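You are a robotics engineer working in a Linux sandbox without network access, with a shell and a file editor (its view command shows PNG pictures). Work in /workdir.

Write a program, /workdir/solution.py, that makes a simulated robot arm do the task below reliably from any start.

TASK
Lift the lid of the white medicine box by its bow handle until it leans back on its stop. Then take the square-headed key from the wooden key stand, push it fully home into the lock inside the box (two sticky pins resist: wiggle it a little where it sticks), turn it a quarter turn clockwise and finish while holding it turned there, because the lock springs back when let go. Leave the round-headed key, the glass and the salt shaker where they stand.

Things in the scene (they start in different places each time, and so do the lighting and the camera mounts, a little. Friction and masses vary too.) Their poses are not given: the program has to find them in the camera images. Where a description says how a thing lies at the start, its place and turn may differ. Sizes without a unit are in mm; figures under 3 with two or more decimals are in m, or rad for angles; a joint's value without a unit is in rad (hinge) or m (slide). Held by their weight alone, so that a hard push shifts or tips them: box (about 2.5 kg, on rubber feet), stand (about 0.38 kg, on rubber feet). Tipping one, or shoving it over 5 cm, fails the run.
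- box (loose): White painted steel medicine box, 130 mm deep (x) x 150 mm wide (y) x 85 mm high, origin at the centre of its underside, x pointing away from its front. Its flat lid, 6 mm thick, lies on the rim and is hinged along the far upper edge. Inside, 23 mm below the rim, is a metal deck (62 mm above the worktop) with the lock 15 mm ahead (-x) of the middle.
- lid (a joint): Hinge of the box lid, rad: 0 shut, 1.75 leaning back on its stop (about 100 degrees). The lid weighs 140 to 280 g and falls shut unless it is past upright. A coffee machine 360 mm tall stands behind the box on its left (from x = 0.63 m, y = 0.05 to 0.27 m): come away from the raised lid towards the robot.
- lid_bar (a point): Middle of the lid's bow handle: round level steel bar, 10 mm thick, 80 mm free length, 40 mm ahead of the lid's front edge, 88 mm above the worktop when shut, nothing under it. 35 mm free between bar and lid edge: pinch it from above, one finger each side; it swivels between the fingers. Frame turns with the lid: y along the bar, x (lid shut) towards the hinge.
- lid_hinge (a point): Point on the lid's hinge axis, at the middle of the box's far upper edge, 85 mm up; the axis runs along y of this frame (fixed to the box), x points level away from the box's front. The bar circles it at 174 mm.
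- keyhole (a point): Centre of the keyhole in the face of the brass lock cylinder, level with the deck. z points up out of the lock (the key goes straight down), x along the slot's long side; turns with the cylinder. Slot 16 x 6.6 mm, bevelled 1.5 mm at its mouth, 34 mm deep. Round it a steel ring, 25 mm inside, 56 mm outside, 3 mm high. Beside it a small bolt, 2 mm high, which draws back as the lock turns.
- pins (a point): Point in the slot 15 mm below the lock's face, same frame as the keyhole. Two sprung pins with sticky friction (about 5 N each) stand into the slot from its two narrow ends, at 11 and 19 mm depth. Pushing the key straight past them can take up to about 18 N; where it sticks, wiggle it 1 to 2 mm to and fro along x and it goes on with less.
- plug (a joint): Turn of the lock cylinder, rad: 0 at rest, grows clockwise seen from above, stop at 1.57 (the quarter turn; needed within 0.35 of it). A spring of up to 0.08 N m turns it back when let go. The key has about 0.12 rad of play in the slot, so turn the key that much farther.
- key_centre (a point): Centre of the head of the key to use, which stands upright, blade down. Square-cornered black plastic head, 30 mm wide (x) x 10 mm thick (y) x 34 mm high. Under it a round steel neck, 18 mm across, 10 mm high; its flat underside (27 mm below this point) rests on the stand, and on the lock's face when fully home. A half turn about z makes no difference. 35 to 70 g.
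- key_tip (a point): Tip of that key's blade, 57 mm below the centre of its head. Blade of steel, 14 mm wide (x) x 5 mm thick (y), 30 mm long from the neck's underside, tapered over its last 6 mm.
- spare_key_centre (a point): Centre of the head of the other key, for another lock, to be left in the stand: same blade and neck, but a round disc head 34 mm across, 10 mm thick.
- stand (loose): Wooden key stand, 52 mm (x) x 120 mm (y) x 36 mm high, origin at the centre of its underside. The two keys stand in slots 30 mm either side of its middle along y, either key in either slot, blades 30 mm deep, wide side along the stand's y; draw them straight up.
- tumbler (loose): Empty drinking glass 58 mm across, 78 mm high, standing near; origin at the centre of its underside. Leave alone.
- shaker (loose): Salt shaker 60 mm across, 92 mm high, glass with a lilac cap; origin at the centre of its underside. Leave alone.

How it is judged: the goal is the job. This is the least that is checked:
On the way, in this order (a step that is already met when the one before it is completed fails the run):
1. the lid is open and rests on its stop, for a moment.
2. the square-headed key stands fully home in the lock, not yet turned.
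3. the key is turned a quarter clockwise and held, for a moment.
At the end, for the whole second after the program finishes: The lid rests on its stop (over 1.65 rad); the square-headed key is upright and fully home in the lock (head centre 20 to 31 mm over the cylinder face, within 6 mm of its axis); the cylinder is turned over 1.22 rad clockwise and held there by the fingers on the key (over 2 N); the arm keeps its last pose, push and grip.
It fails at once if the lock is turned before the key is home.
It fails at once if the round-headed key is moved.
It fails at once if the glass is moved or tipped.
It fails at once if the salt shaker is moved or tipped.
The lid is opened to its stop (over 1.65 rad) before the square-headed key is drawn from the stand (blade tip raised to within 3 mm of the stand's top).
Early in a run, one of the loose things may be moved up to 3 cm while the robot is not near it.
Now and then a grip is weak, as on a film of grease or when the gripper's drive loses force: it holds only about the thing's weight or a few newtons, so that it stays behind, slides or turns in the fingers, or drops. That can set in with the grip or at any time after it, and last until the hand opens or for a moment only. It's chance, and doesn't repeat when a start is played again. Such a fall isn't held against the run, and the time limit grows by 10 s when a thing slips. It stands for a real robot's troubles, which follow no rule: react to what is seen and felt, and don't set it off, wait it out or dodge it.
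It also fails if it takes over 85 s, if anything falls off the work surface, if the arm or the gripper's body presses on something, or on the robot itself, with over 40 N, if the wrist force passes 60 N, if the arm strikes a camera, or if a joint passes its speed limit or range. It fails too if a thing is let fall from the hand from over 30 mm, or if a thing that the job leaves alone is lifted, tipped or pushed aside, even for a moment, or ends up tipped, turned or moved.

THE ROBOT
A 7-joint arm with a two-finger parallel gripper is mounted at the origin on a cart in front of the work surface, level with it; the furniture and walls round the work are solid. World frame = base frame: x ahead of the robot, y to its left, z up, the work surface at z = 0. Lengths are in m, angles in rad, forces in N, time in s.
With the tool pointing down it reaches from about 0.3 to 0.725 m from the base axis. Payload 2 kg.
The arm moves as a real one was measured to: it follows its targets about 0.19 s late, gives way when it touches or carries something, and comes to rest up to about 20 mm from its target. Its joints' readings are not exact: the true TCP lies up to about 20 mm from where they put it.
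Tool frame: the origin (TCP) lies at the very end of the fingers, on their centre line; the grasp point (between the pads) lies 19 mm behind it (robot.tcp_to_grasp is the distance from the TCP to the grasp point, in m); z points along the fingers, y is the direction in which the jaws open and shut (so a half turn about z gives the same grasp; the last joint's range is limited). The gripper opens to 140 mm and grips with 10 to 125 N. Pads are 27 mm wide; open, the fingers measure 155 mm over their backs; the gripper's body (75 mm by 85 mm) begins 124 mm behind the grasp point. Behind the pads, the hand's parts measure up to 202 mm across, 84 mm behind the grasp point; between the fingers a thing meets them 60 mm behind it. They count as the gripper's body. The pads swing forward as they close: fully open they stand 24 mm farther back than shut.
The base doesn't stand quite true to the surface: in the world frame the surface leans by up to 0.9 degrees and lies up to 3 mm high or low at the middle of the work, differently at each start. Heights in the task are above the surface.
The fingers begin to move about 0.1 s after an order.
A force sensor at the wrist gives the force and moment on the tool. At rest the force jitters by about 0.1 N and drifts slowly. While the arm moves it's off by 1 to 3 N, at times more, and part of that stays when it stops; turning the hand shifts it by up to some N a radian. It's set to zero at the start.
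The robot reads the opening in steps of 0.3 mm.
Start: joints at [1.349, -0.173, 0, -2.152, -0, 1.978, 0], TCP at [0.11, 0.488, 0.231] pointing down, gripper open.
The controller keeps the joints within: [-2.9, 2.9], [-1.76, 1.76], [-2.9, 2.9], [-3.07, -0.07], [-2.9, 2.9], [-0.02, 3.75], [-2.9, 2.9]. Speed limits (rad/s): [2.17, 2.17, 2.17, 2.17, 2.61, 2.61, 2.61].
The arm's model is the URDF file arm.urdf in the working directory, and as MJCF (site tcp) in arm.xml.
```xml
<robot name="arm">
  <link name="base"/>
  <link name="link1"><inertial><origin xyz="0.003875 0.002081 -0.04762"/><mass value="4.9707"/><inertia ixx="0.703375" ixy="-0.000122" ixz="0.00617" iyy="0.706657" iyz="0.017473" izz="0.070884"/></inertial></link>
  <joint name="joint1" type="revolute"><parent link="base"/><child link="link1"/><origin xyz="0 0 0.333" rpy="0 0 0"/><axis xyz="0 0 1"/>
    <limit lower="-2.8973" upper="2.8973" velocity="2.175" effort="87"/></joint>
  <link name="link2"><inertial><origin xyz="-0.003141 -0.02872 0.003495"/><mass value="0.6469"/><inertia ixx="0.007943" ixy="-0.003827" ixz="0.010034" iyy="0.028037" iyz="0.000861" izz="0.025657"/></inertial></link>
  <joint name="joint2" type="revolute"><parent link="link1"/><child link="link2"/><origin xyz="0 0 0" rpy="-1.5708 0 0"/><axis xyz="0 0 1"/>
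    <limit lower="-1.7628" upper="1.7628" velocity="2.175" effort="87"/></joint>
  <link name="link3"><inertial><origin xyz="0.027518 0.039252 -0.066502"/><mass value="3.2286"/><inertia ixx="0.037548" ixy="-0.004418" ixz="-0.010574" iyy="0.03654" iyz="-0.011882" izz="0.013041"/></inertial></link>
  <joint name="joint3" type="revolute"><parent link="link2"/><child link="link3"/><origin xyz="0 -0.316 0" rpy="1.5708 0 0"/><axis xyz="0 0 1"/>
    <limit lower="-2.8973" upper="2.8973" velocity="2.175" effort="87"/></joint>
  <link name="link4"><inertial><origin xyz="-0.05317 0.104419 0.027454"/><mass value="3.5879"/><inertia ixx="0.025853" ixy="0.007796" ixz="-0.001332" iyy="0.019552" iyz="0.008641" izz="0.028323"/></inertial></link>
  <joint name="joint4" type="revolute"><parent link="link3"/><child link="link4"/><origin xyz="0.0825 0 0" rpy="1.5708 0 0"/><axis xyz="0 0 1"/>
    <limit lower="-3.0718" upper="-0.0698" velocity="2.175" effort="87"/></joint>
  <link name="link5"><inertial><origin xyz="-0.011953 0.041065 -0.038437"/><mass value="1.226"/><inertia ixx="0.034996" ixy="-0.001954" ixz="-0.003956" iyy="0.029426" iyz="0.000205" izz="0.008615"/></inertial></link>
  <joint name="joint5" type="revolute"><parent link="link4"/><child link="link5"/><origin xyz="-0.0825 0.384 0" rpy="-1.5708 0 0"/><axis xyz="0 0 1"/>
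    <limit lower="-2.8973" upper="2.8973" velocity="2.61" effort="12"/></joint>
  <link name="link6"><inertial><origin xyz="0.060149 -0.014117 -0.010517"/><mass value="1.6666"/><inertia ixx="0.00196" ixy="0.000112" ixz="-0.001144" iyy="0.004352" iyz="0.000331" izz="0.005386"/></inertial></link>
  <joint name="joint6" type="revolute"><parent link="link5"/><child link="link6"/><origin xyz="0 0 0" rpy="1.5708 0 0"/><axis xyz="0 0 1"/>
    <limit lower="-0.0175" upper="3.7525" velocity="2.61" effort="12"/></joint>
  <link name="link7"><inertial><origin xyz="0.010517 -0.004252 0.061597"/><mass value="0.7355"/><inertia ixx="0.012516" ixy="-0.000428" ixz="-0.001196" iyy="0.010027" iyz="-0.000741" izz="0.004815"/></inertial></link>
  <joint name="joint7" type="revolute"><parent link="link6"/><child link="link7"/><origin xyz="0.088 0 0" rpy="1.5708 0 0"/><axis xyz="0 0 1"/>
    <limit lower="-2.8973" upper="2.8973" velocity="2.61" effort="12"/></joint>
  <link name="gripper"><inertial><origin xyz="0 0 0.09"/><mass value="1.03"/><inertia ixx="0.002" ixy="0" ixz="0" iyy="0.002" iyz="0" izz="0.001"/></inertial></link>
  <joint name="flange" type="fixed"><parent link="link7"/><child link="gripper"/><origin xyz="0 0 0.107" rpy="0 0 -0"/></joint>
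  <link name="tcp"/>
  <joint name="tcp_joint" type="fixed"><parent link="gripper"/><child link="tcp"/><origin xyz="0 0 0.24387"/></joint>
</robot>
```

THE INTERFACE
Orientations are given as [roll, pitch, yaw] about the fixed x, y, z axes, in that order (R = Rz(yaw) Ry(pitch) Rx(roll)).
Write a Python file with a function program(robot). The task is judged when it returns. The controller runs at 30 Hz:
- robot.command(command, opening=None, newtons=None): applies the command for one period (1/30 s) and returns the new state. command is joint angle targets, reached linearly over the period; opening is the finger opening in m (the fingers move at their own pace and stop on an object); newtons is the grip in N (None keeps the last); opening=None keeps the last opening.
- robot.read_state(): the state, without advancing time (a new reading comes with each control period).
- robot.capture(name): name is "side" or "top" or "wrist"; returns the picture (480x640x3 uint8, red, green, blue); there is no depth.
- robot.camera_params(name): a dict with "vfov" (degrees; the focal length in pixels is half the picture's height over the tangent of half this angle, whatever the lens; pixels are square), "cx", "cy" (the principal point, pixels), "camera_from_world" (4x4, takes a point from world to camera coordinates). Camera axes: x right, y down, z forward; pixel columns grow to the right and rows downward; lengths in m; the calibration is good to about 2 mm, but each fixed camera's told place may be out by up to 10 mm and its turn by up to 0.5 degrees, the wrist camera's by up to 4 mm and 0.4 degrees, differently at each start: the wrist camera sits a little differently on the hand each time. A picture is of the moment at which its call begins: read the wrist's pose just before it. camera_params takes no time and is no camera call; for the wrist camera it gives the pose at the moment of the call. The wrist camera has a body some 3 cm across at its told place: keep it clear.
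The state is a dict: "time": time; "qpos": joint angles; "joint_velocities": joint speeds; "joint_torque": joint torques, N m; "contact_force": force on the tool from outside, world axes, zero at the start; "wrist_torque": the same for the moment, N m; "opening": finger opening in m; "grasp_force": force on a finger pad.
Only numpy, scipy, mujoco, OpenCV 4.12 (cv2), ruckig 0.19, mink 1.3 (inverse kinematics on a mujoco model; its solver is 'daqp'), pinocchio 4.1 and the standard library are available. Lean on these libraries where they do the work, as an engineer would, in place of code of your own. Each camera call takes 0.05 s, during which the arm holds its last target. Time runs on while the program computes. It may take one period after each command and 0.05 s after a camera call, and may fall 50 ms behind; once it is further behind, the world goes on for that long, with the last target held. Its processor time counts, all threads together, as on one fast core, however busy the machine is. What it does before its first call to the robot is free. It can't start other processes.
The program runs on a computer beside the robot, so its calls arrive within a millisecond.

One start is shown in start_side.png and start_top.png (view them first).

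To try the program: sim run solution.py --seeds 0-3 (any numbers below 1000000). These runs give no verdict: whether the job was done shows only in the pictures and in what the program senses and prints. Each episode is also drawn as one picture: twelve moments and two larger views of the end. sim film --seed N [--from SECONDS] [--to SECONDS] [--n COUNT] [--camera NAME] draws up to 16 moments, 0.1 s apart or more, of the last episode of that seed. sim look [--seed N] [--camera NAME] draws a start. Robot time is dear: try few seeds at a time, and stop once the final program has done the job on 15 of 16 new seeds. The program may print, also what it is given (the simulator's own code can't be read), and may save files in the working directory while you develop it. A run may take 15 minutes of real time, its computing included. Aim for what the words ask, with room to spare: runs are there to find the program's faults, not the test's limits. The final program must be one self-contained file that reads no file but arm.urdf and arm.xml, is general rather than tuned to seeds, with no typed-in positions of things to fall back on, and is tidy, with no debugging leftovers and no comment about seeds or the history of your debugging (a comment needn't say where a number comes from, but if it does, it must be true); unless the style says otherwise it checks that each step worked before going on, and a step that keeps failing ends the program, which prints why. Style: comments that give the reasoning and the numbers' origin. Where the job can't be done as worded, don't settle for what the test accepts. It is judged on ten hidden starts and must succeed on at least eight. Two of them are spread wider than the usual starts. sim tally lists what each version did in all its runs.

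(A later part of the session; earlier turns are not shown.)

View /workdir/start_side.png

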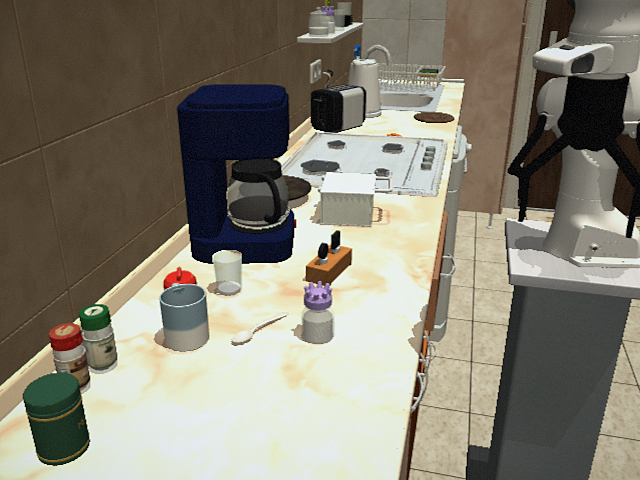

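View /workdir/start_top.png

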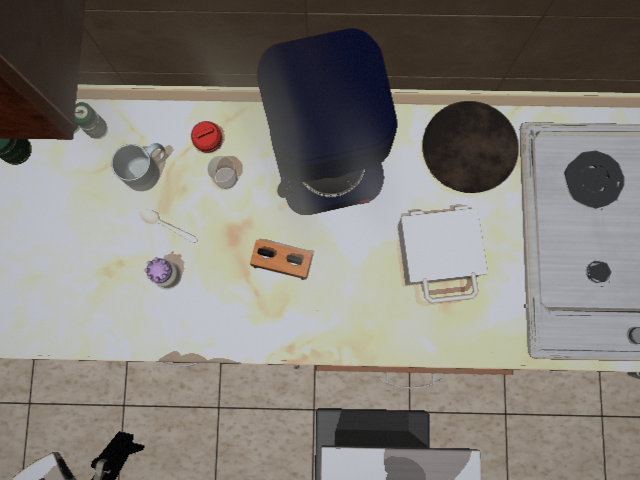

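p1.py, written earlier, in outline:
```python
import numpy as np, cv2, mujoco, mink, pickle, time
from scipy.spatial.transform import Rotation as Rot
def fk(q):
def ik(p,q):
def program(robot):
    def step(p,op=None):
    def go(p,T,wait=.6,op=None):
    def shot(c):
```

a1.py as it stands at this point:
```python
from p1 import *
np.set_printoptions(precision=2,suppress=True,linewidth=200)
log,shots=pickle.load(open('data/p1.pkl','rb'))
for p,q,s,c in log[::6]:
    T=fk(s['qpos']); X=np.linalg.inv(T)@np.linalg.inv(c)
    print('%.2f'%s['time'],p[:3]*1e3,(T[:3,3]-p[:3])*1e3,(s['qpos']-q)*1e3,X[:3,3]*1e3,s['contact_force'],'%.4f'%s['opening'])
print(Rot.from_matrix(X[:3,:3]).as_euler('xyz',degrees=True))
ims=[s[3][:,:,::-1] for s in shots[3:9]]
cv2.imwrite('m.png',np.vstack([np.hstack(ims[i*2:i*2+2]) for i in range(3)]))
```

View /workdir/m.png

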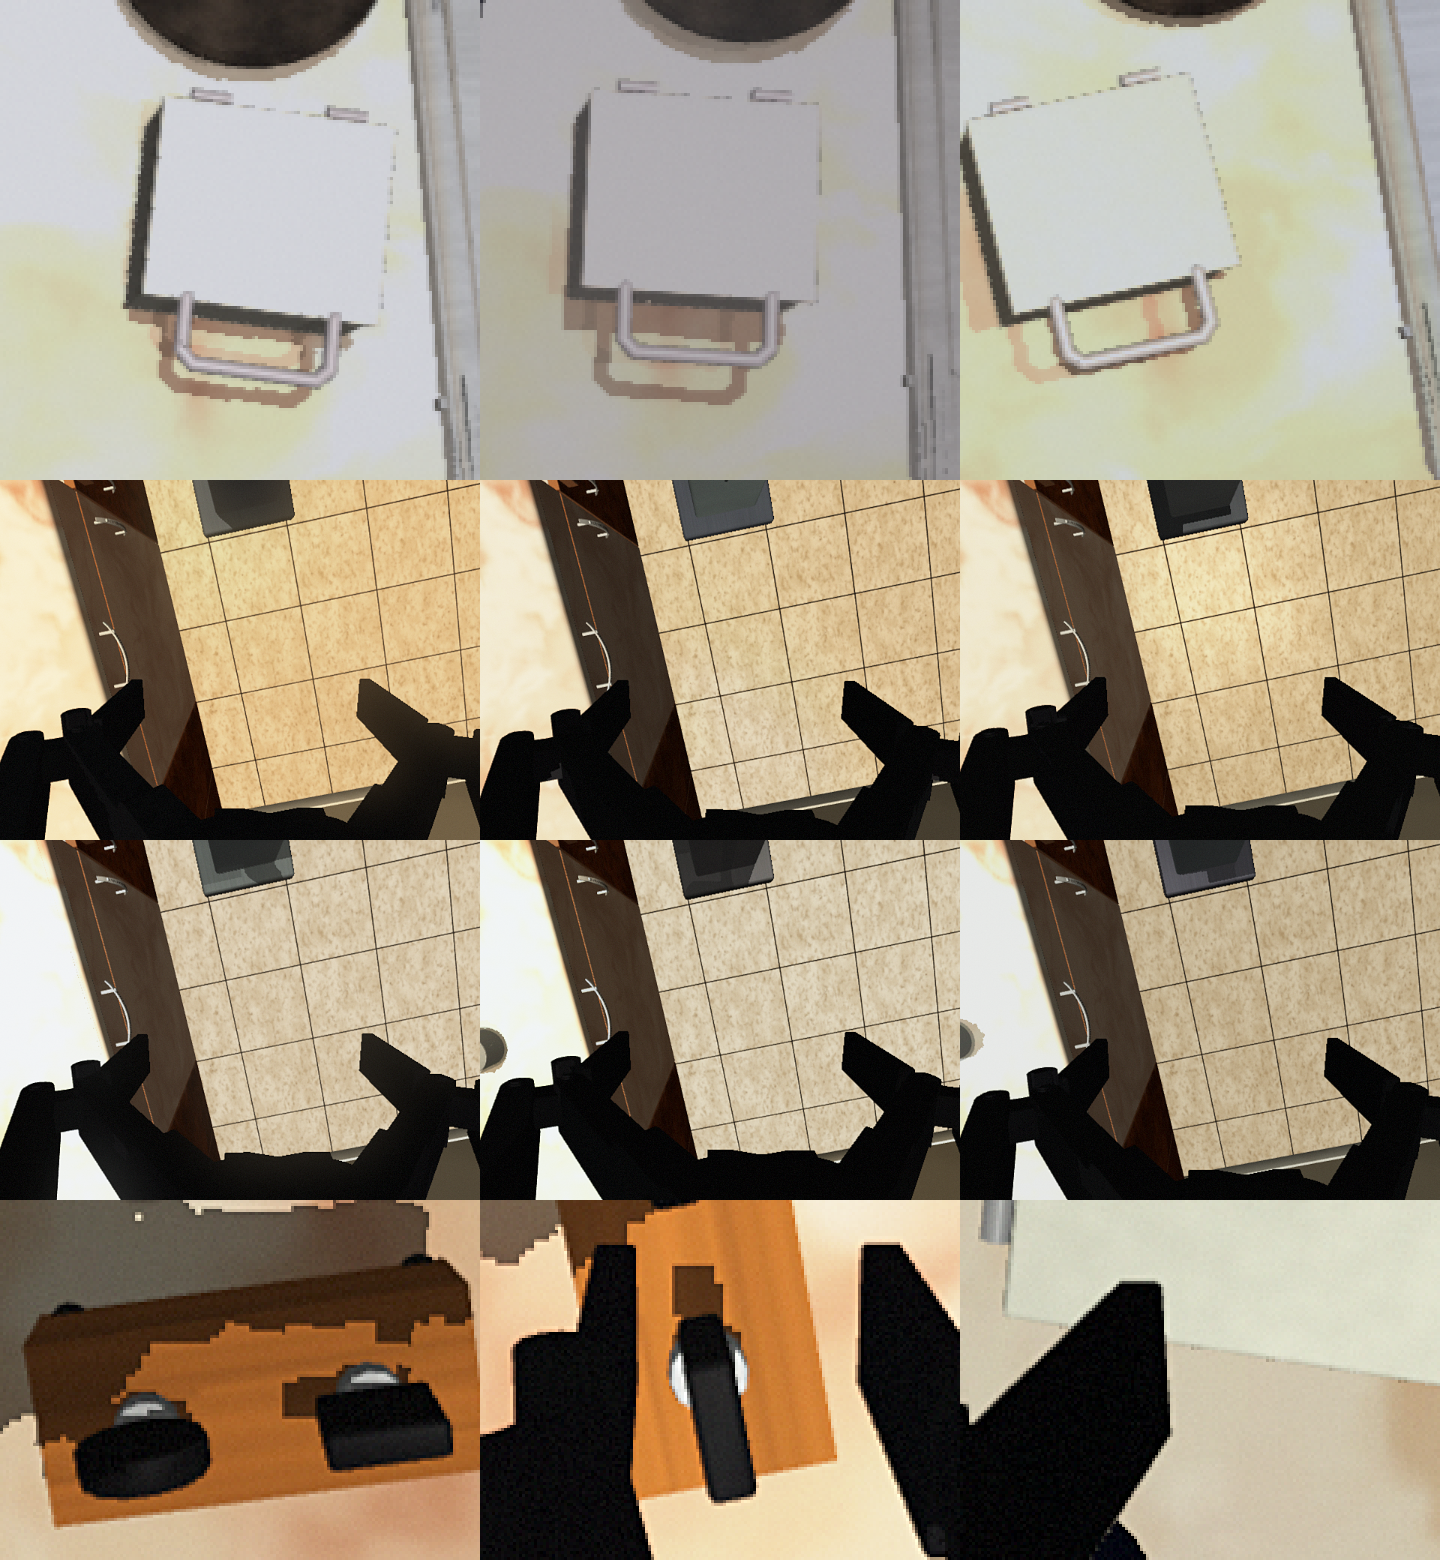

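```bash
cd /workdir; cat > vis.py <<'E'
# ---------------------------------------------------------------- vision: fitting known outlines to pictures
def rot_z(angle):
    c, s = np.cos(angle), np.sin(angle)
    return np.array([[c, -s, 0], [s, c, 0], [0, 0, 1]])


def place(pose, points):
    """Points given in the frame of an upright thing at pose (x, y, z, yaw), in the frame the pose is given in."""
    return np.asarray(points, float) @ rot_z(pose[3]).T + pose[:3]


class View:
    """One picture together with the pose of the camera that took it."""

    def __init__(self, picture, params, world_from_camera):
        self.picture = picture
        self.focal = picture.shape[0] / 2 / np.tan(np.radians(params["vfov"]) / 2)
        self.centre = np.array([params["cx"], params["cy"]])
        self.axes, self.eye = world_from_camera[:3, :3], world_from_camera[:3, 3]
        # On a log scale an edge is as strong in shadow as in light; the offset keeps black from being all noise.
        self.log = np.log(cv2.GaussianBlur(picture.astype(np.float32), (0, 0), 0.7) + 25)
        self.hidden = np.zeros(picture.shape[:2], np.float32)  # 1 where the hand covers the scene

    def project(self, points):
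        local = (points - self.eye) @ self.axes
        return self.centre + self.focal * local[..., :2] / local[..., 2:]

    def on_plane(self, pixels, height):
        """Where the rays through the pixels meet the level plane at that height."""
        flat = (np.asarray(pixels, float) - self.centre) / self.focal
        rays = np.concatenate([flat, np.ones_like(flat[..., :1])], -1) @ self.axes.T
        return self.eye + rays * (height - self.eye[2]) / rays[..., 2:]

    def sample(self, image, pixels, outside=None):
        border = cv2.BORDER_REPLICATE if outside is None else cv2.BORDER_CONSTANT
        return cv2.remap(image, pixels.astype(np.float32), None, cv2.INTER_LINEAR,
                         borderMode=border, borderValue=outside or 0)

    def plan(self, pose, half, cell):
        """Pixel of each cell of a square grid on the level plane round pose; rows run along its x."""
        ticks = np.arange(-half, half + 1) * cell
        corners = np.array([[0, 0], [0, 2 * half], [2 * half, 2 * half], [2 * half, 0]])
        pixels = self.project(place(pose, np.c_[ticks[corners[:, ::-1]], np.zeros(4)]))
        warp = cv2.getPerspectiveTransform(np.float32(corners), np.float32(pixels))
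        grid = np.stack(np.meshgrid(*[np.arange(2 * half + 1, dtype=np.float32)] * 2), -1)
        return cv2.perspectiveTransform(grid, warp)


def segments(corners, spacing, closed=False):
    """Points along a polyline and the line's direction at each, as rows of six; corners are left out."""
    corners = np.asarray(corners, float)
    rows = []
    for a, b in zip(corners, np.roll(corners, -1, 0) if closed else corners[1:]):
        length = np.linalg.norm(b - a)
        count = max(1, round(length / spacing))
        rows += [np.r_[a + (b - a) * (i + 1) / (count + 1), (b - a) / length] for i in range(count)]
    return np.array(rows)


def rectangle(half_x, half_y, z=0.0):
    return np.array([[-half_x, -half_y, z], [half_x, -half_y, z], [half_x, half_y, z], [-half_x, half_y, z]])


def circle(radius, z, count):
    angles = np.arange(count) * 2 * np.pi / count
    return np.c_[radius * np.cos(angles), radius * np.sin(angles), np.full(count, z)]


def rod_outline(axis, radius, eye):
    """The two lines that bound a round rod as seen from eye."""
    side = np.cross(axis[:, 3:], eye - axis[:, :3])
    shift = np.c_[radius * side / np.linalg.norm(side, axis=1)[:, None], np.zeros((len(axis), 3))]
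    return np.r_[axis + shift, axis - shift]


def hull_outline(view, pose, corners, spacing):
    """The outline of a convex thing as the view sees it, in the thing's frame."""
    order = cv2.convexHull(np.float32(view.project(place(pose, corners))), returnPoints=False)
    return segments(corners[order.ravel()], spacing, closed=True)


def eye_in(view, pose):
    return (view.eye - pose[:3]) @ rot_z(pose[3])


def edge_profiles(view, pose, outline, reach):
    """Edge strength across the outline, out to reach pixels either side, at half-pixel steps."""
    pixels = view.project(place(pose, outline[:, :3]))
    along = view.project(place(pose, outline[:, :3] + 1e-4 * outline[:, 3:])) - pixels
    along /= np.linalg.norm(along, axis=1)[:, None]
    normals = along[:, ::-1] * [1, -1]
    offsets = np.arange(-2 * reach - 1, 2 * reach + 2) / 2
    lines = pixels[:, None] + offsets[:, None] * normals[:, None]
    colour = sum(view.sample(view.log, lines + k * along[:, None]) for k in (-1, 0, 1)) / 3
    strength = np.linalg.norm(colour[:, 2:] - colour[:, :-2], axis=2)
    seen = view.sample(view.hidden, lines, outside=1).max(1) < 0.5
    return pixels, normals, offsets[1:-1], strength, seen


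def fit_outline(view, pose, outline, sigma, reaches=(5, 3, 2, 2), floor=0.025):
    """Move pose until the outline lies on the picture's edges.

    sigma says how far each of x, y, z and yaw is expected to be from the starting pose. Returns the pose and the
    share of the unhidden outline that has an edge within a pixel. The default floor is some 3 times the noise.
    """
    start, pose = np.array(pose, float), np.array(pose, float)
    support = 0.0
    for reach in reaches:
        pixels, normals, offsets, strength, seen = edge_profiles(view, pose, outline, reach)
        # Of the peaks across the line, take a strong one near by: shadows give the strongest, but farther off.
        peak = (strength[:, 1:-1] >= strength[:, :-2]) & (strength[:, 1:-1] > strength[:, 2:])
        merit = peak * np.sqrt(strength[:, 1:-1]) * np.exp(-0.5 * (offsets[1:-1] / (0.7 * reach)) ** 2)
        best, rows = merit.argmax(1) + 1, np.arange(len(outline))
        before, top, after = (strength[rows, best + k] for k in (-1, 0, 1))
        found = seen & (merit.max(1) > 0) & (top > floor)
        if found.sum() < 8:
            return start, 0.0
        shift = offsets[best] + 0.25 * (before - after) / np.minimum(before - 2 * top + after, -1e-9)
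        edges = (pixels + shift[:, None] * normals)[found]

        def misfit(trial):
            return ((view.project(place(trial, outline[found, :3])) - edges) * normals[found]).sum(1)

        pose = least_squares(lambda trial: np.r_[misfit(trial), (trial - start) / sigma], pose, loss="cauchy",
                             f_scale=0.3 * reach, x_scale=[1, 1, 3, 20], max_nfev=8).x
        support = (np.abs(misfit(pose)) < 1).sum() / seen.sum()
    return pose, support


def search_outline(view, around, outline, half, cell, yaws):
    """Best place and turn, within half cells of around, of an outline that lies in the level plane of around."""
    size = int(np.abs(outline[:, :2]).max() / cell) + 2
    across_x = np.abs(outline[:, 4]) > 0.9
    across_y = np.abs(outline[:, 3]) > 0.9
    cells = np.round(outline[:, :2] / cell).astype(int) + size
    best = (-np.inf, None)
    for yaw in yaws:
        frame = np.r_[around[:3], around[3] + yaw]
        plan = view.sample(view.log, view.plan(frame, half + size, cell))
        gx, gy = (np.sqrt(cv2.transform(cv2.Sobel(plan, -1, *d, scale=0.125) ** 2, np.ones((1, 3))))
                  for d in ((0, 1), (1, 0)))
        # Levels off at a faint edge, so that a whole faint outline beats a few hard shadow edges.
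        lean = (gx - gy) / (gx + gy + 0.04)
        template = np.zeros((2 * size + 1,) * 2, np.float32)
        template[tuple(cells[across_x].T)] = 1
        template[tuple(cells[across_y].T)] = -1
        scores = cv2.matchTemplate(lean, template, cv2.TM_CCORR) / np.abs(template).sum()
        _, score, _, (column, row) = cv2.minMaxLoc(scores)
        if score > best[0]:
            best = (score, np.r_[place(frame, [(row - half) * cell, (column - half) * cell, 0]), frame[3]])
    return best[1], best[0]
E
cat > t1.py <<'E'
import numpy as np, cv2, pickle
from scipy.optimize import least_squares
exec(open('vis.py').read())
from p1 import fk
np.set_printoptions(precision=4,suppress=True,linewidth=200)
log,shots=pickle.load(open('data/p1.pkl','rb'))
V=[View(s[3],s[2],np.linalg.inv(s[2]['camera_from_world'])) for s in shots]
lid=segments(rectangle(.065,.075),.004,True)
out=[]
for k in (0,7,8,9):
    p,sc=search_outline(V[k],np.array([.58,-.09,.091,0]),lid,30,.002,np.arange(-.5,.5,.04)); p2,su=fit_outline(V[k],p,lid,np.array([.02,.02,.02,.2])); print(p,sc,p2,su)
    if k in(7,8): out.append(V[k].sample(V[k].picture,V[k].plan(p2,360,1/3000)))
cv2.imwrite('m.png',np.hstack(out)[:,:,::-1])
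E
python t1.py
```

View /workdir/m.png

```text
[ 0.5869 -0.0956  0.091  -0.22  ] 0.5973827242851257 [ 0.581  -0.0907  0.1186 -0.2004] 0.95
[ 0.5977 -0.1206  0.091  -0.22  ] 0.38502559065818787 [ 0.596  -0.1189  0.0957 -0.2048] 0.5214285714285715
[ 0.5997 -0.121   0.091  -0.22  ] 0.38236698508262634 [ 0.5986 -0.1236  0.092  -0.205 ] 0.5428571428571428
[ 0.5969 -0.1245  0.091  -0.22  ] 0.28498342633247375 [ 0.5969 -0.1252  0.0909 -0.2095] 0.7642857142857142
```

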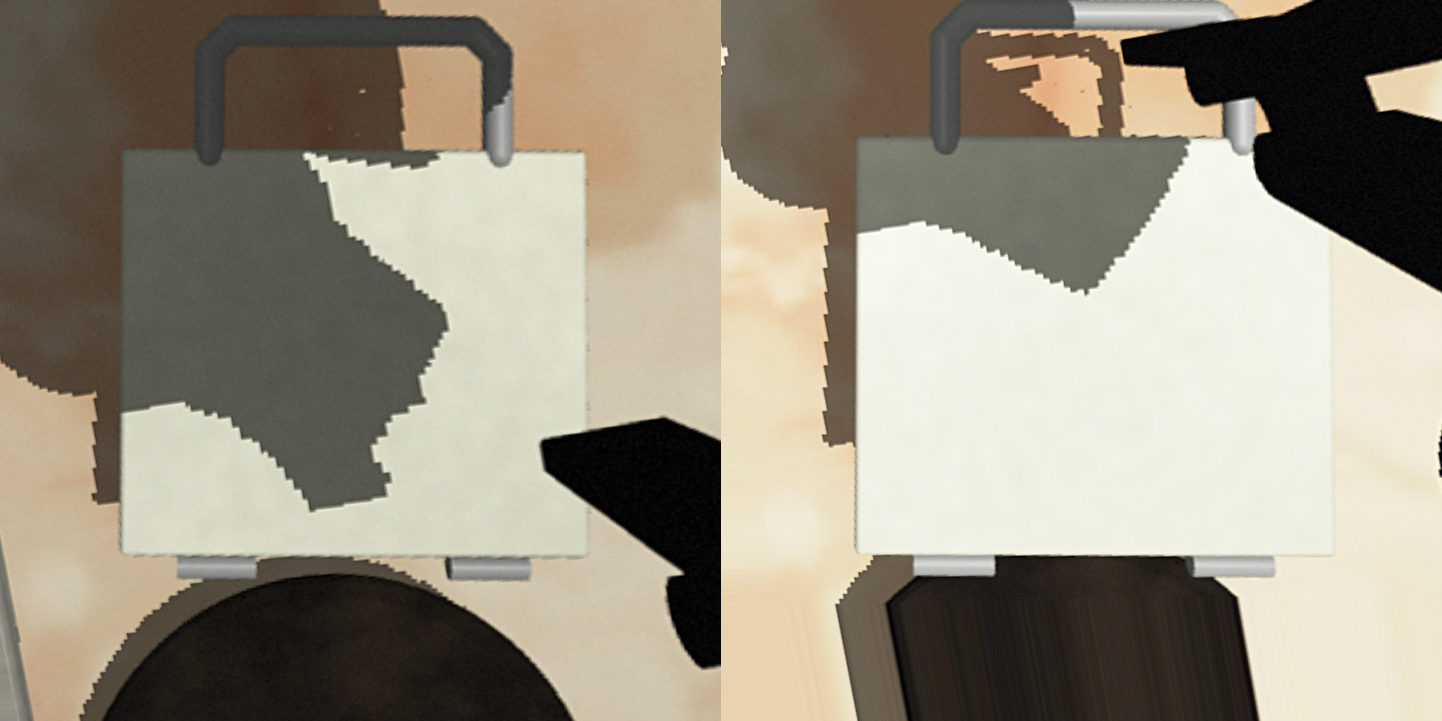

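```bash
cd /workdir; python - <<'E'
s=open('vis.py').read()
s=s.replace('''        # On a log scale an edge is as strong in shadow as in light; the offset keeps black from being all noise.
        self.log = np.log(cv2.GaussianBlur(picture.astype(np.float32), (0, 0), 0.7) + 25)
''','''        # Edges are rated against the brightness round them, which makes them as strong in shadow as in light.
        # The offset keeps black from being all noise.
        self.colour = cv2.GaussianBlur(picture.astype(np.float32), (0, 0), 0.7) + 25
''')
s=s.replace('''view.sample(view.log, lines + k * along[:, None]) for k in (-1, 0, 1)) / 3
    strength = np.linalg.norm(colour[:, 2:] - colour[:, :-2], axis=2)''','''view.sample(view.colour, lines + k * along[:, None]) for k in (-1, 0, 1))
    strength = np.linalg.norm((colour[:, 2:] - colour[:, :-2]) / colour.mean(1, keepdims=True), axis=2)''')
s=s.replace("plan = view.sample(view.log, view.plan(frame, half + size, cell))","plan = np.log(view.sample(view.colour, view.plan(frame, half + size, cell)))")
open('vis.py','w').write(s)
E
cat > t1.py <<'E'
import numpy as np, cv2, pickle, time
from scipy.optimize import least_squares
exec(open('vis.py').read())
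from p1 import fk
np.set_printoptions(precision=4,suppress=True,linewidth=200)
log,shots=pickle.load(open('data/p1.pkl','rb'))
X=np.linalg.inv(fk(shots[2][1]['qpos']))@np.linalg.inv(shots[2][2]['camera_from_world'])
def draw(v,p,o,c,r=60,s=6):
    x,y=int(c[0]-r),int(c[1]-r); im=cv2.resize(cv2.getRectSubPix(v.picture,(2*r,2*r),(x+r-.5,y+r-.5)),None,fx=s,fy=s,interpolation=cv2.INTER_NEAREST)
    for u in v.project(place(p,o[:,:3])): cv2.circle(im,tuple(int(a) for a in (u-[x,y]+.5)*s),1,(255,0,0),-1)
    return im[:,:,::-1]
def fing(op,z):
    return np.concatenate([segments([[-.0135,s*(op/2+.007),z-.03],[-.0135,s*(op/2+.007),z],[-.0135,s*op/2,z],[.0135,s*op/2,z],[.0135,s*op/2,z-.03]],.001) for s in (1,-1)])
ims=[]
for k,op,z in ((2,.14,-.024),(3,.14,-.024),(4,.14,-.024),(7,.14,-.024),(5,.0399,-.001),(8,.0399,-.001),(6,.01,0),(9,0,0)):
    v=View(shots[k][3],shots[k][2],X); o=fing(op,z); fl=o[abs(o[:,5])<.1]
    p,sc=search_outline(v,np.array([0,0,z,0]),fl-[0,0,z,0,0,0],20,.0005,[0]); p[2]=0
    p2,su=fit_outline(v,p,fl,np.array([.004,.004,.004,.01])); print(k,p,sc,p2,su)
    if k in (7,): ims+=[draw(v,p2,o,(180,300),50),draw(v,p2,o,(510,300),50)]
    if k in (8,6): ims+=[draw(v,p2,o,(338,285),60,5)]
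for s in range(1,7):
    v=View(cv2.imread(f'data/lookwrist_{s}.png')[:,:,::-1],shots[k][2],X); z=-.024;o=fing(.14,z); fl=o[abs(o[:,5])<.1]
    p,sc=search_outline(v,np.array([0,0,z,0]),fl-[0,0,z,0,0,0],20,.0005,[0]); p[2]=0
    p2,su=fit_outline(v,p,fl,np.array([.004,.004,.004,.01])); print(s,p,sc,p2,su)
cv2.imwrite('m.png',np.vstack([np.hstack(ims[:2]),np.hstack(ims[2:])]))
E
python t1.py
```

View /workdir/m.png

```text
2 [ 0.0035 -0.0025  0.      0.    ] 0.7078103423118591 [ 0.0031 -0.0027 -0.0011 -0.005 ] 1.0
3 [ 0.0035 -0.003   0.      0.    ] 0.780573844909668 [ 0.0032 -0.0027 -0.001  -0.005 ] 1.0
4 [ 0.004  -0.0025  0.      0.    ] 0.8155760765075684 [ 0.0032 -0.0027 -0.0011 -0.005 ] 1.0
7 [ 0.0035 -0.0025  0.      0.    ] 0.8321766257286072 [ 0.0032 -0.0027 -0.001  -0.0052] 1.0
5 [ 0.004 -0.003  0.     0.   ] 0.8436124324798584 [ 0.0031 -0.0026 -0.0027 -0.0031] 1.0
8 [ 0.004  -0.0025  0.      0.    ] 0.8335019946098328 [ 0.0032 -0.0026 -0.0024 -0.0062] 1.0
6 [ 0.004  -0.0035  0.      0.    ] 0.6291365027427673 [ 0.0187 -0.0073  0.0558 -0.0062] 0.7647058823529411
9 [0.0045 0.004  0.     0.    ] 0.5166838765144348 [ 0.0055  0.0046 -0.0002 -0.014 ] 0.8823529411764706
1 [0.003 0.001 0.    0.   ] 0.7754791378974915 [ 0.0027  0.001  -0.0006 -0.0043] 1.0
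2 [ 0.004  -0.0025  0.      0.    ] 0.7934954762458801 [ 0.004  -0.0026  0.0004  0.0022] 1.0
3 [ 0.0015 -0.002   0.      0.    ] 0.6840586066246033 [ 0.0011 -0.0017 -0.0019 -0.0011] 1.0
4 [-0.001  -0.0025  0.      0.    ] 0.5139613151550293 [ 0.0002 -0.0018  0.0029 -0.0045] 1.0
5 [-0.002 -0.003  0.     0.   ] 0.7797391414642334 [-0.0017 -0.0028  0.0013  0.0025] 1.0
6 [ 0.0025 -0.005   0.      0.    ] 0.48810145258903503 [ 0.0027 -0.0047  0.0011 -0.0044] 0.7794117647058824
```

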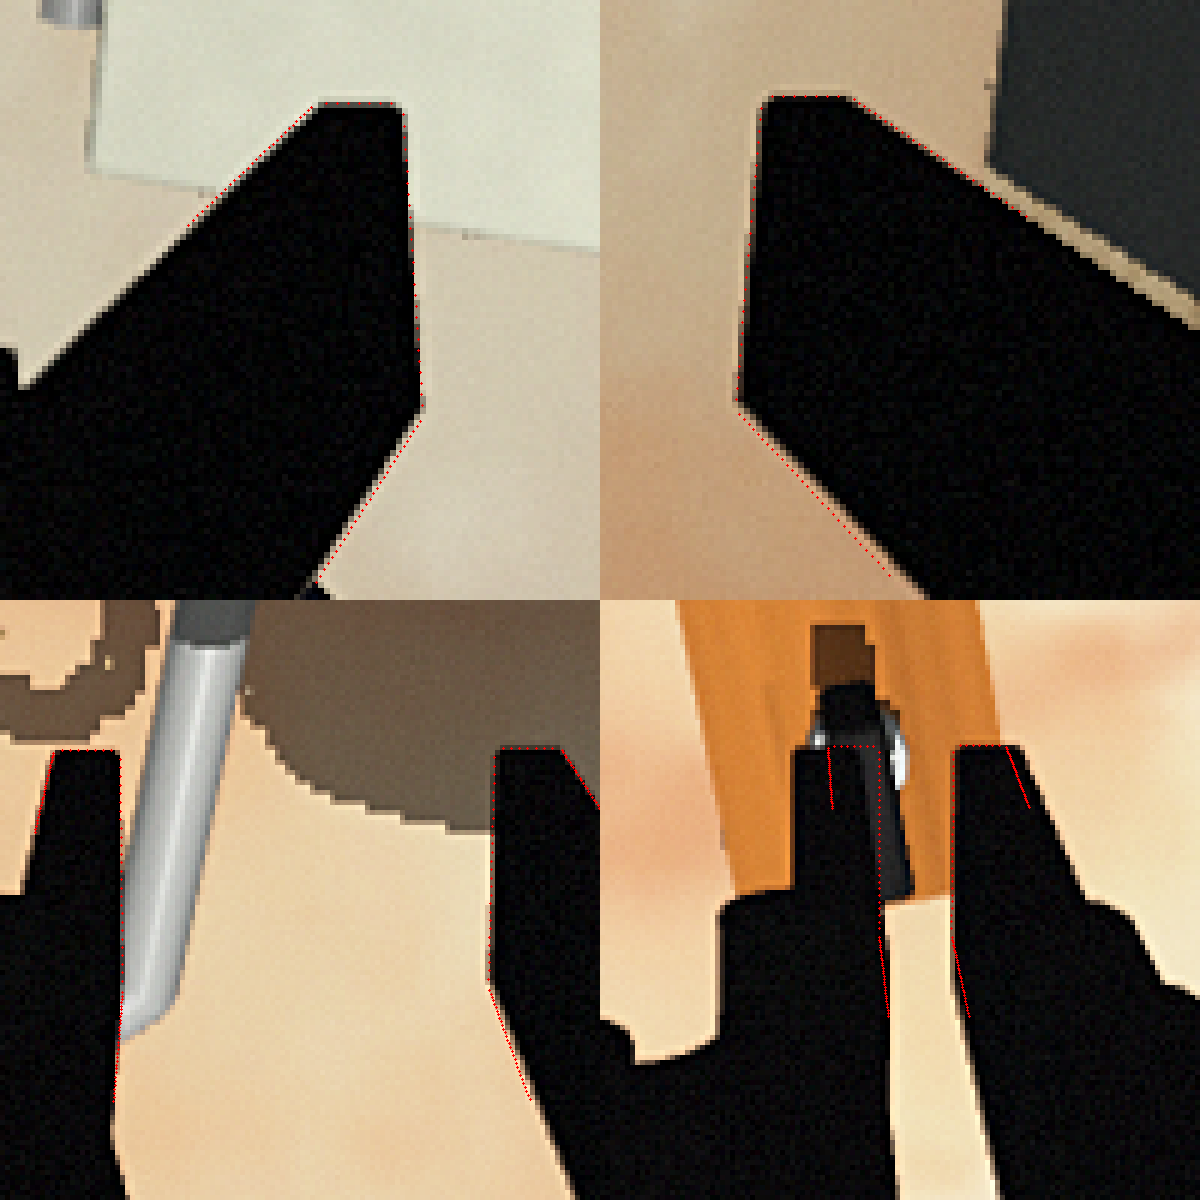

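```bash
cd /workdir; cat > things.py <<'E'
# ---------------------------------------------------------------- vision: the things
# Box outlines, in a frame at the middle of the lid's top. The handle's arms and the two hinge barrels aren't in
# the task's description and were measured in wrist pictures.
LID_EDGES = segments(rectangle(0.065, 0.075), 0.004, closed=True)
HANDLE_AXIS = np.concatenate([segments([[x0, y0, -0.003], [x1, y1, -0.003]], 0.002) for x0, y0, x1, y1 in (
    (-0.105, -0.038, -0.105, 0.038), (-0.096, 0.047, -0.068, 0.047), (-0.096, -0.047, -0.068, -0.047))])
STAND_EDGES = segments(rectangle(0.026, 0.060), 0.003, closed=True)  # in a frame at the middle of its top
# Key heads, in a frame at the head's centre with x along its width.
SQUARE_HEAD = np.r_[rectangle(0.015, 0.005, -0.017), rectangle(0.015, 0.005, 0.017)]
ROUND_HEAD = np.r_[circle(0.017, -0.005, 24), circle(0.017, 0.005, 24)][:, [0, 2, 1]]


def box_outline(view, pose):
    return np.r_[LID_EDGES, rod_outline(HANDLE_AXIS, 0.005, eye_in(view, pose))]


def box_plan():
    return np.r_[LID_EDGES, rod_outline(HANDLE_AXIS, 0.005, np.array([0, 0, 10.0]))]


def survey(view, outline, height):
    """Rough pose of a thing anywhere within the arm's reach, from the top camera."""
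    yaws = np.arange(-0.75, 0.76, 0.075)
    pose, _ = search_outline(view, np.array([0.5, 0.1, height, 0]), outline, 160, 0.0025, yaws)
    pose, score = search_outline(view, pose, outline, 8, 0.0015, np.arange(-0.06, 0.07, 0.02))
    return pose, score


def locate(view, rough, plan, outline_at, spread):
    """Pose of a thing in a wrist picture, and its support. The picture's scale gives the height, which the
    joint readings may have wrong by 20 mm, so the search is made at several heights."""
    pose, _ = search_outline(view, rough, plan, int(spread / 0.002), 0.002, np.arange(-0.24, 0.25, 0.06))
    ray = (pose[:3] - view.eye) / (pose[2] - view.eye[2])
    tries = [search_outline(view, pose + np.r_[ray * rise, 0], plan, 8, 0.001, (-0.03, 0, 0.03))
             for rise in np.arange(-0.024, 0.025, 0.008)]
    pose, _ = max(tries, key=lambda found: found[1])
    return fit_outline(view, pose, outline_at(pose), [0.01, 0.01, 0.01, 0.1])


def key_poses(stand):
    """The centres of the two heads, 30 mm either side of the stand's middle and 27 mm above its top."""
    return [np.r_[place(stand, [0, y, 0.027]), stand[3] + np.pi / 2] for y in (-0.03, 0.03)]


def fit_head(view, pose, shape):
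    """A head's pose and support. It has a millimetre or so of play in its slot, but none in height."""
    return fit_outline(view, pose, hull_outline(view, pose, shape, 0.001), [0.002, 0.002, 0.0002, 0.05],
                       reaches=(4, 3, 2), floor=0.08)
E
cat > t2.py <<'E'
exec(open('t1.py').read().split('def fing')[0]); exec(open('things.py').read())
ims=[]
for s in range(12):
    v=View(cv2.imread(f'data/looktop_{s}.png')[:,:,::-1].copy(),shots[0][2],np.linalg.inv(shots[0][2]['camera_from_world'])); t=time.process_time()
    b,sb=survey(v,box_plan(),.091); st,ss=survey(v,STAND_EDGES,.036); t=time.process_time()-t
    im=v.picture.copy()
    for p,o in ((b,box_plan()),(st,STAND_EDGES)):
        px=v.project(place(p,o[:,:3]))
        for u in px: cv2.circle(im,tuple(int(a+.5) for a in u),0,(255,0,0),-1)
        v2=View(v.picture,shots[0][2],np.linalg.inv(shots[0][2]['camera_from_world'])); m=np.zeros((480,640),np.uint8); cv2.fillConvexPoly(m,cv2.convexHull(np.int32(px)),1); m=cv2.dilate(m,np.ones((15,15)))
        v2.colour=cv2.inpaint(v.picture,m,3,cv2.INPAINT_TELEA).astype(np.float32)*m[...,None]+25*m[...,None]+v.colour*(1-m[...,None])
        print('   second',survey(v2,o,p[2])[1].__round__(2),end='')
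    print(s,b,round(sb,2),st,round(ss,2),round(t,2)); ims.append(im[120:360,200:560,::-1])
cv2.imwrite('m.png',np.vstack([np.hstack(ims[i*4:i*4+4]) for i in range(3)]))
Xc=X.copy(); Xc[:3,3]-=[.0032,-.0027,-.001]
V=[View(s[3],s[2],fk(s[1]['qpos'])@Xc) for s in shots]
for k in (7,8,9): t=time.process_time(); print(locate(V[k],np.array([.587,-.096,.091,-.22]),box_plan(),lambda p:box_outline(V[k],p),.06),time.process_time()-t)
for k in (3,4,5,6):
    st,su=locate(V[k],np.array([.556,.3,.036,.15]),STAND_EDGES,lambda p:STAND_EDGES,.06); print(k,st,su)
    for p in key_poses(st): print('    ',[ (lambda r:(r[0]-p,round(r[1],2)))(fit_head(V[k],p,sh)) for sh in (SQUARE_HEAD,ROUND_HEAD)])
E
python t2.py
```

View /workdir/m.png

```text
   second 0.31   second 0.50 [ 0.5858 -0.0966  0.091  -0.205 ] 0.59 [0.5579 0.3024 0.036  0.17  ] 0.73 0.31
   second 0.32   second 0.441 [ 0.6085 -0.0086  0.091   0.205 ] 0.51 [ 0.5334  0.278   0.036  -0.055 ] 0.75 0.35
   second 0.25   second 0.542 [ 0.5976 -0.0573  0.091  -0.13  ] 0.59 [ 0.5564  0.3076  0.036  -0.34  ] 0.69 0.33
   second 0.32   second 0.553 [ 0.5669 -0.0861  0.091  -0.15  ] 0.61 [0.5478 0.2757 0.036  0.11  ] 0.76 0.35
   second 0.27   second 0.444 [ 0.5629 -0.1093  0.091  -0.13  ] 0.51 [ 0.4901  0.2023  0.036  -0.225 ] 0.75 0.33
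   second 0.26   second 0.575 [ 0.5871 -0.062   0.091  -0.075 ] 0.51 [ 0.4775  0.2201  0.036  -0.355 ] 0.71 0.31
   second 0.28   second 0.446 [ 0.5733 -0.0785  0.091  -0.075 ] 0.5 [ 0.5703  0.274   0.036  -0.15  ] 0.73 0.32
   second 0.31   second 0.537 [ 0.5952 -0.035   0.091  -0.095 ] 0.53 [0.5133 0.3108 0.036  0.28  ] 0.79 0.34
   second 0.29   second 0.518 [ 0.5754 -0.0279  0.091   0.225 ] 0.51 [ 0.5365  0.245   0.036  -0.    ] 0.77 0.32
   second 0.32   second 0.559 [ 0.5397 -0.1297  0.091   0.115 ] 0.52 [0.4945 0.2616 0.036  0.32  ] 0.78 0.32
   second 0.31   second 0.5710 [ 0.5909 -0.0649  0.091  -0.115 ] 0.58 [0.5107 0.2378 0.036  0.3   ] 0.72 0.28
   second 0.38   second 0.4511 [ 0.5258 -0.0675  0.091  -0.205 ] 0.7 [ 0.4637  0.3127  0.036  -0.32  ] 0.64 0.35
(array([ 0.5945, -0.1252,  0.1041, -0.2091]), np.float64(0.9411764705882353)) 0.1046754889999999
(array([ 0.5922, -0.1244,  0.1056, -0.2078]), np.float64(0.8088235294117647)) 0.10494537000000115
(array([ 0.5922, -0.125 ,  0.1024, -0.2123]), np.float64(0.9007352941176471)) 0.09591974699999994
3 [0.5659 0.2982 0.0494 0.1703] 0.956140350877193
     [(array([ 0.0019,  0.0006,  0.    , -0.003 ]), np.float64(0.49)), (array([ 0.0003,  0.0003, -0.    , -0.0056]), np.float64(0.56))]
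     [(array([-0.0002, -0.0006, -0.    ,  0.1769]), np.float64(0.68)), (array([-0.0014,  0.0009, -0.    , -0.0559]), np.float64(0.53))]
4 [0.5666 0.2986 0.0488 0.1682] 0.9912280701754386
     [(array([-0.0014, -0.0011, -0.    , -0.0363]), np.float64(0.74)), (array([-0.0013,  0.    , -0.    , -0.0222]), np.float64(0.67))]
     [(array([-0.0012, -0.0012, -0.    , -0.0157]), np.float64(0.84)), (array([-0.0015,  0.0023, -0.    , -0.0018]), np.float64(0.91))]
5 [0.5654 0.2986 0.0485 0.1685] 0.9122807017543859
     [(array([-0.0014, -0.0001, -0.    , -0.0109]), np.float64(0.85)), (array([-0.0015,  0.0002, -0.0001, -0.0123]), np.float64(0.8))]
     [(array([-0.0015, -0.0012, -0.    , -0.0081]), np.float64(0.8)), (array([-0.0014, -0.0015, -0.    , -0.0038]), np.float64(0.81))]
6 [0.5678 0.2986 0.0475 0.1661] 0.9649122807017544
     [(array([-0.0013, -0.0008, -0.    , -0.0196]), np.float64(0.97)), (array([-0.0014, -0.    , -0.    , -0.0046]), np.float64(0.9))]
     [(array([-0.0012,  0.0007, -0.    ,  0.0285]), np.float64(0.68)), (array([-0.0013, -0.0005, -0.    ,  0.0068]), np.float64(0.66))]
```

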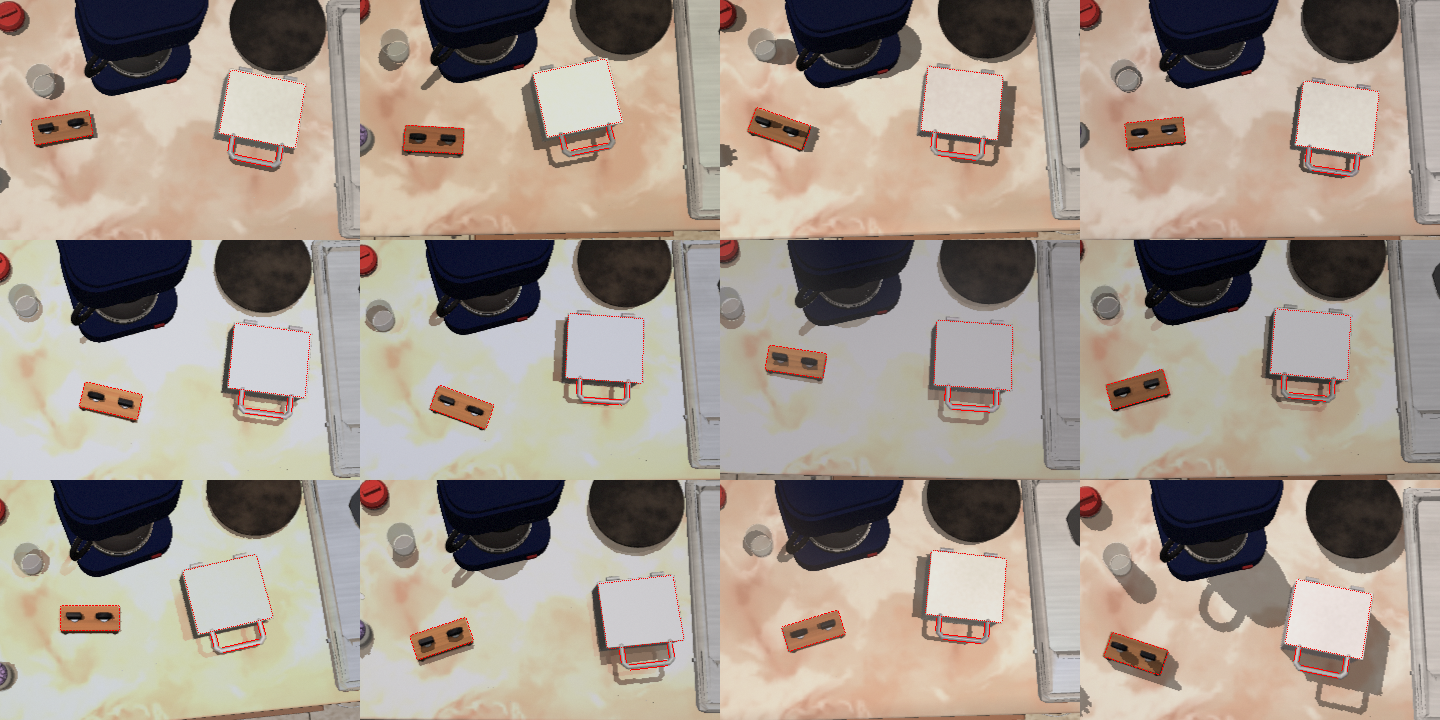

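```bash
cd /workdir; python - <<'E'
s=open('vis.py').read()
a=s.index('def rot_z'); b=s.index('class View')
s=s[:a]+'''def axes_of(pose):
    c, s = np.cos(pose[3]), np.sin(pose[3])
    return cv2.Rodrigues(np.array([pose[4], pose[5], 0.0]))[0] @ [[c, -s, 0], [s, c, 0], [0, 0, 1]]


def place(pose, points):
    """Points given in the frame at pose, in the frame that the pose is given in."""
    return np.asarray(points, float) @ axes_of(pose).T + pose[:3]


def inside(pose, points):
    """The inverse of place."""
    return (points - pose[:3]) @ axes_of(pose)


def shifted(pose, offset, turn=0.0):
    """The pose moved by offset along its own axes and turned about its z."""
    return np.r_[place(pose, offset), pose[3] + turn, pose[4:]]


'''+s[b:]
s=s.replace('''def eye_in(view, pose):
    return (view.eye - pose[:3]) @ rot_z(pose[3])


''','')
s=s.replace("x_scale=[1, 1, 3, 20]","x_scale=[1, 1, 3, 20, 50, 50]").replace("frame = np.r_[around[:3], around[3] + yaw]","frame = shifted(around, [0, 0, 0], yaw)")
s=s.replace("np.r_[place(frame, [(row - half) * cell, (column - half) * cell, 0]), frame[3]]","shifted(frame, [(row - half) * cell, (column - half) * cell, 0])")
open('vis.py','w').write(s)
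s=open('things.py').read()
s=s.replace("eye_in(view, pose)","inside(pose, view.eye)").replace("[0.5, 0.1, height, 0]","[0.5, 0.1, height, 0, 0, 0]").replace("np.r_[ray * rise, 0]","np.r_[ray * rise, 0, 0, 0]").replace("[0.01, 0.01, 0.01, 0.1])","[0.01, 0.01, 0.01, 0.1, 0.03, 0.03])")
s=s.replace("np.r_[place(stand, [0, y, 0.027]), stand[3] + np.pi / 2]","shifted(stand, [0, y, 0.027], np.pi / 2)").replace("0.0002, 0.05]","0.0002, 0.05, 1e-4, 1e-4]")
open('things.py','w').write(s)
E
cat > t2.py <<'E'
exec(open('t1.py').read().split('def fing')[0]); exec(open('things.py').read())
Xc=X.copy(); Xc[:3,3]-=[.0032,-.0027,-.001]
V=[View(s[3],s[2],fk(s[1]['qpos'])@Xc) for s in shots]; ims=[]
for k in (7,8,9):
    p,su=locate(V[k],np.array([.587,-.096,.091,-.22,0,0]),box_plan(),lambda p:box_outline(V[k],p),.06); print(p,su)
    if k==7: ims+=[draw(V[k],p,box_outline(V[k],p),(340,150),60,6),draw(V[k],p,box_outline(V[k],p),(190,110),60,6)]
for k in (3,4,5,6):
    st,su=locate(V[k],np.array([.556,.3,.036,.15,0,0]),STAND_EDGES,lambda p:STAND_EDGES,.06); print(k,st,su)
    hs=[sh[:,[1,0,2]]+[0,y,.027] for sh,y in ((ROUND_HEAD,-.03),(SQUARE_HEAD,.03))]
    o=np.concatenate([STAND_EDGES]+[hull_outline(V[k],st,h,.0015) for h in hs])
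    p,su=fit_outline(V[k],st,o,[.01,.01,.01,.1,.03,.03]); print('    ',p,su)
    if k in(3,5): ims.append(draw(V[k],p,o,V[k].project(p[:3]),90,4))
cv2.imwrite('m.png',np.vstack([np.hstack(ims[:2]),np.hstack(ims[2:])]))
E
python t2.py
```

View /workdir/m.png

```text
[ 0.5942 -0.1251  0.1046 -0.2103 -0.0121 -0.0128] 0.9558823529411765
[ 0.5918 -0.1244  0.1051 -0.2119 -0.0106 -0.0212] 0.8786764705882353
[ 0.592  -0.125   0.1011 -0.2143 -0.0017  0.0313] 0.9044117647058824
3 [ 0.5661  0.2982  0.0483  0.1734  0.0166 -0.0369] 0.9824561403508771
     [ 0.5666  0.2985  0.047   0.1694  0.0107 -0.0481] 0.7733333333333333
4 [ 0.5666  0.2985  0.0479  0.1694  0.0322 -0.0058] 0.9824561403508771
     [ 0.5665  0.2988  0.048   0.1682  0.0185 -0.0363] 0.8933333333333333
5 [ 0.5653  0.2985  0.0478  0.1684  0.033  -0.0291] 0.9035087719298246
     [ 0.5652  0.2987  0.0475  0.1699  0.0251 -0.0326] 0.891156462585034
6 [0.5678 0.2986 0.0473 0.1665 0.0093 0.0087] 0.9385964912280702
     [ 0.5675  0.2987  0.0481  0.1685  0.0126 -0.0375] 0.9466666666666667
```

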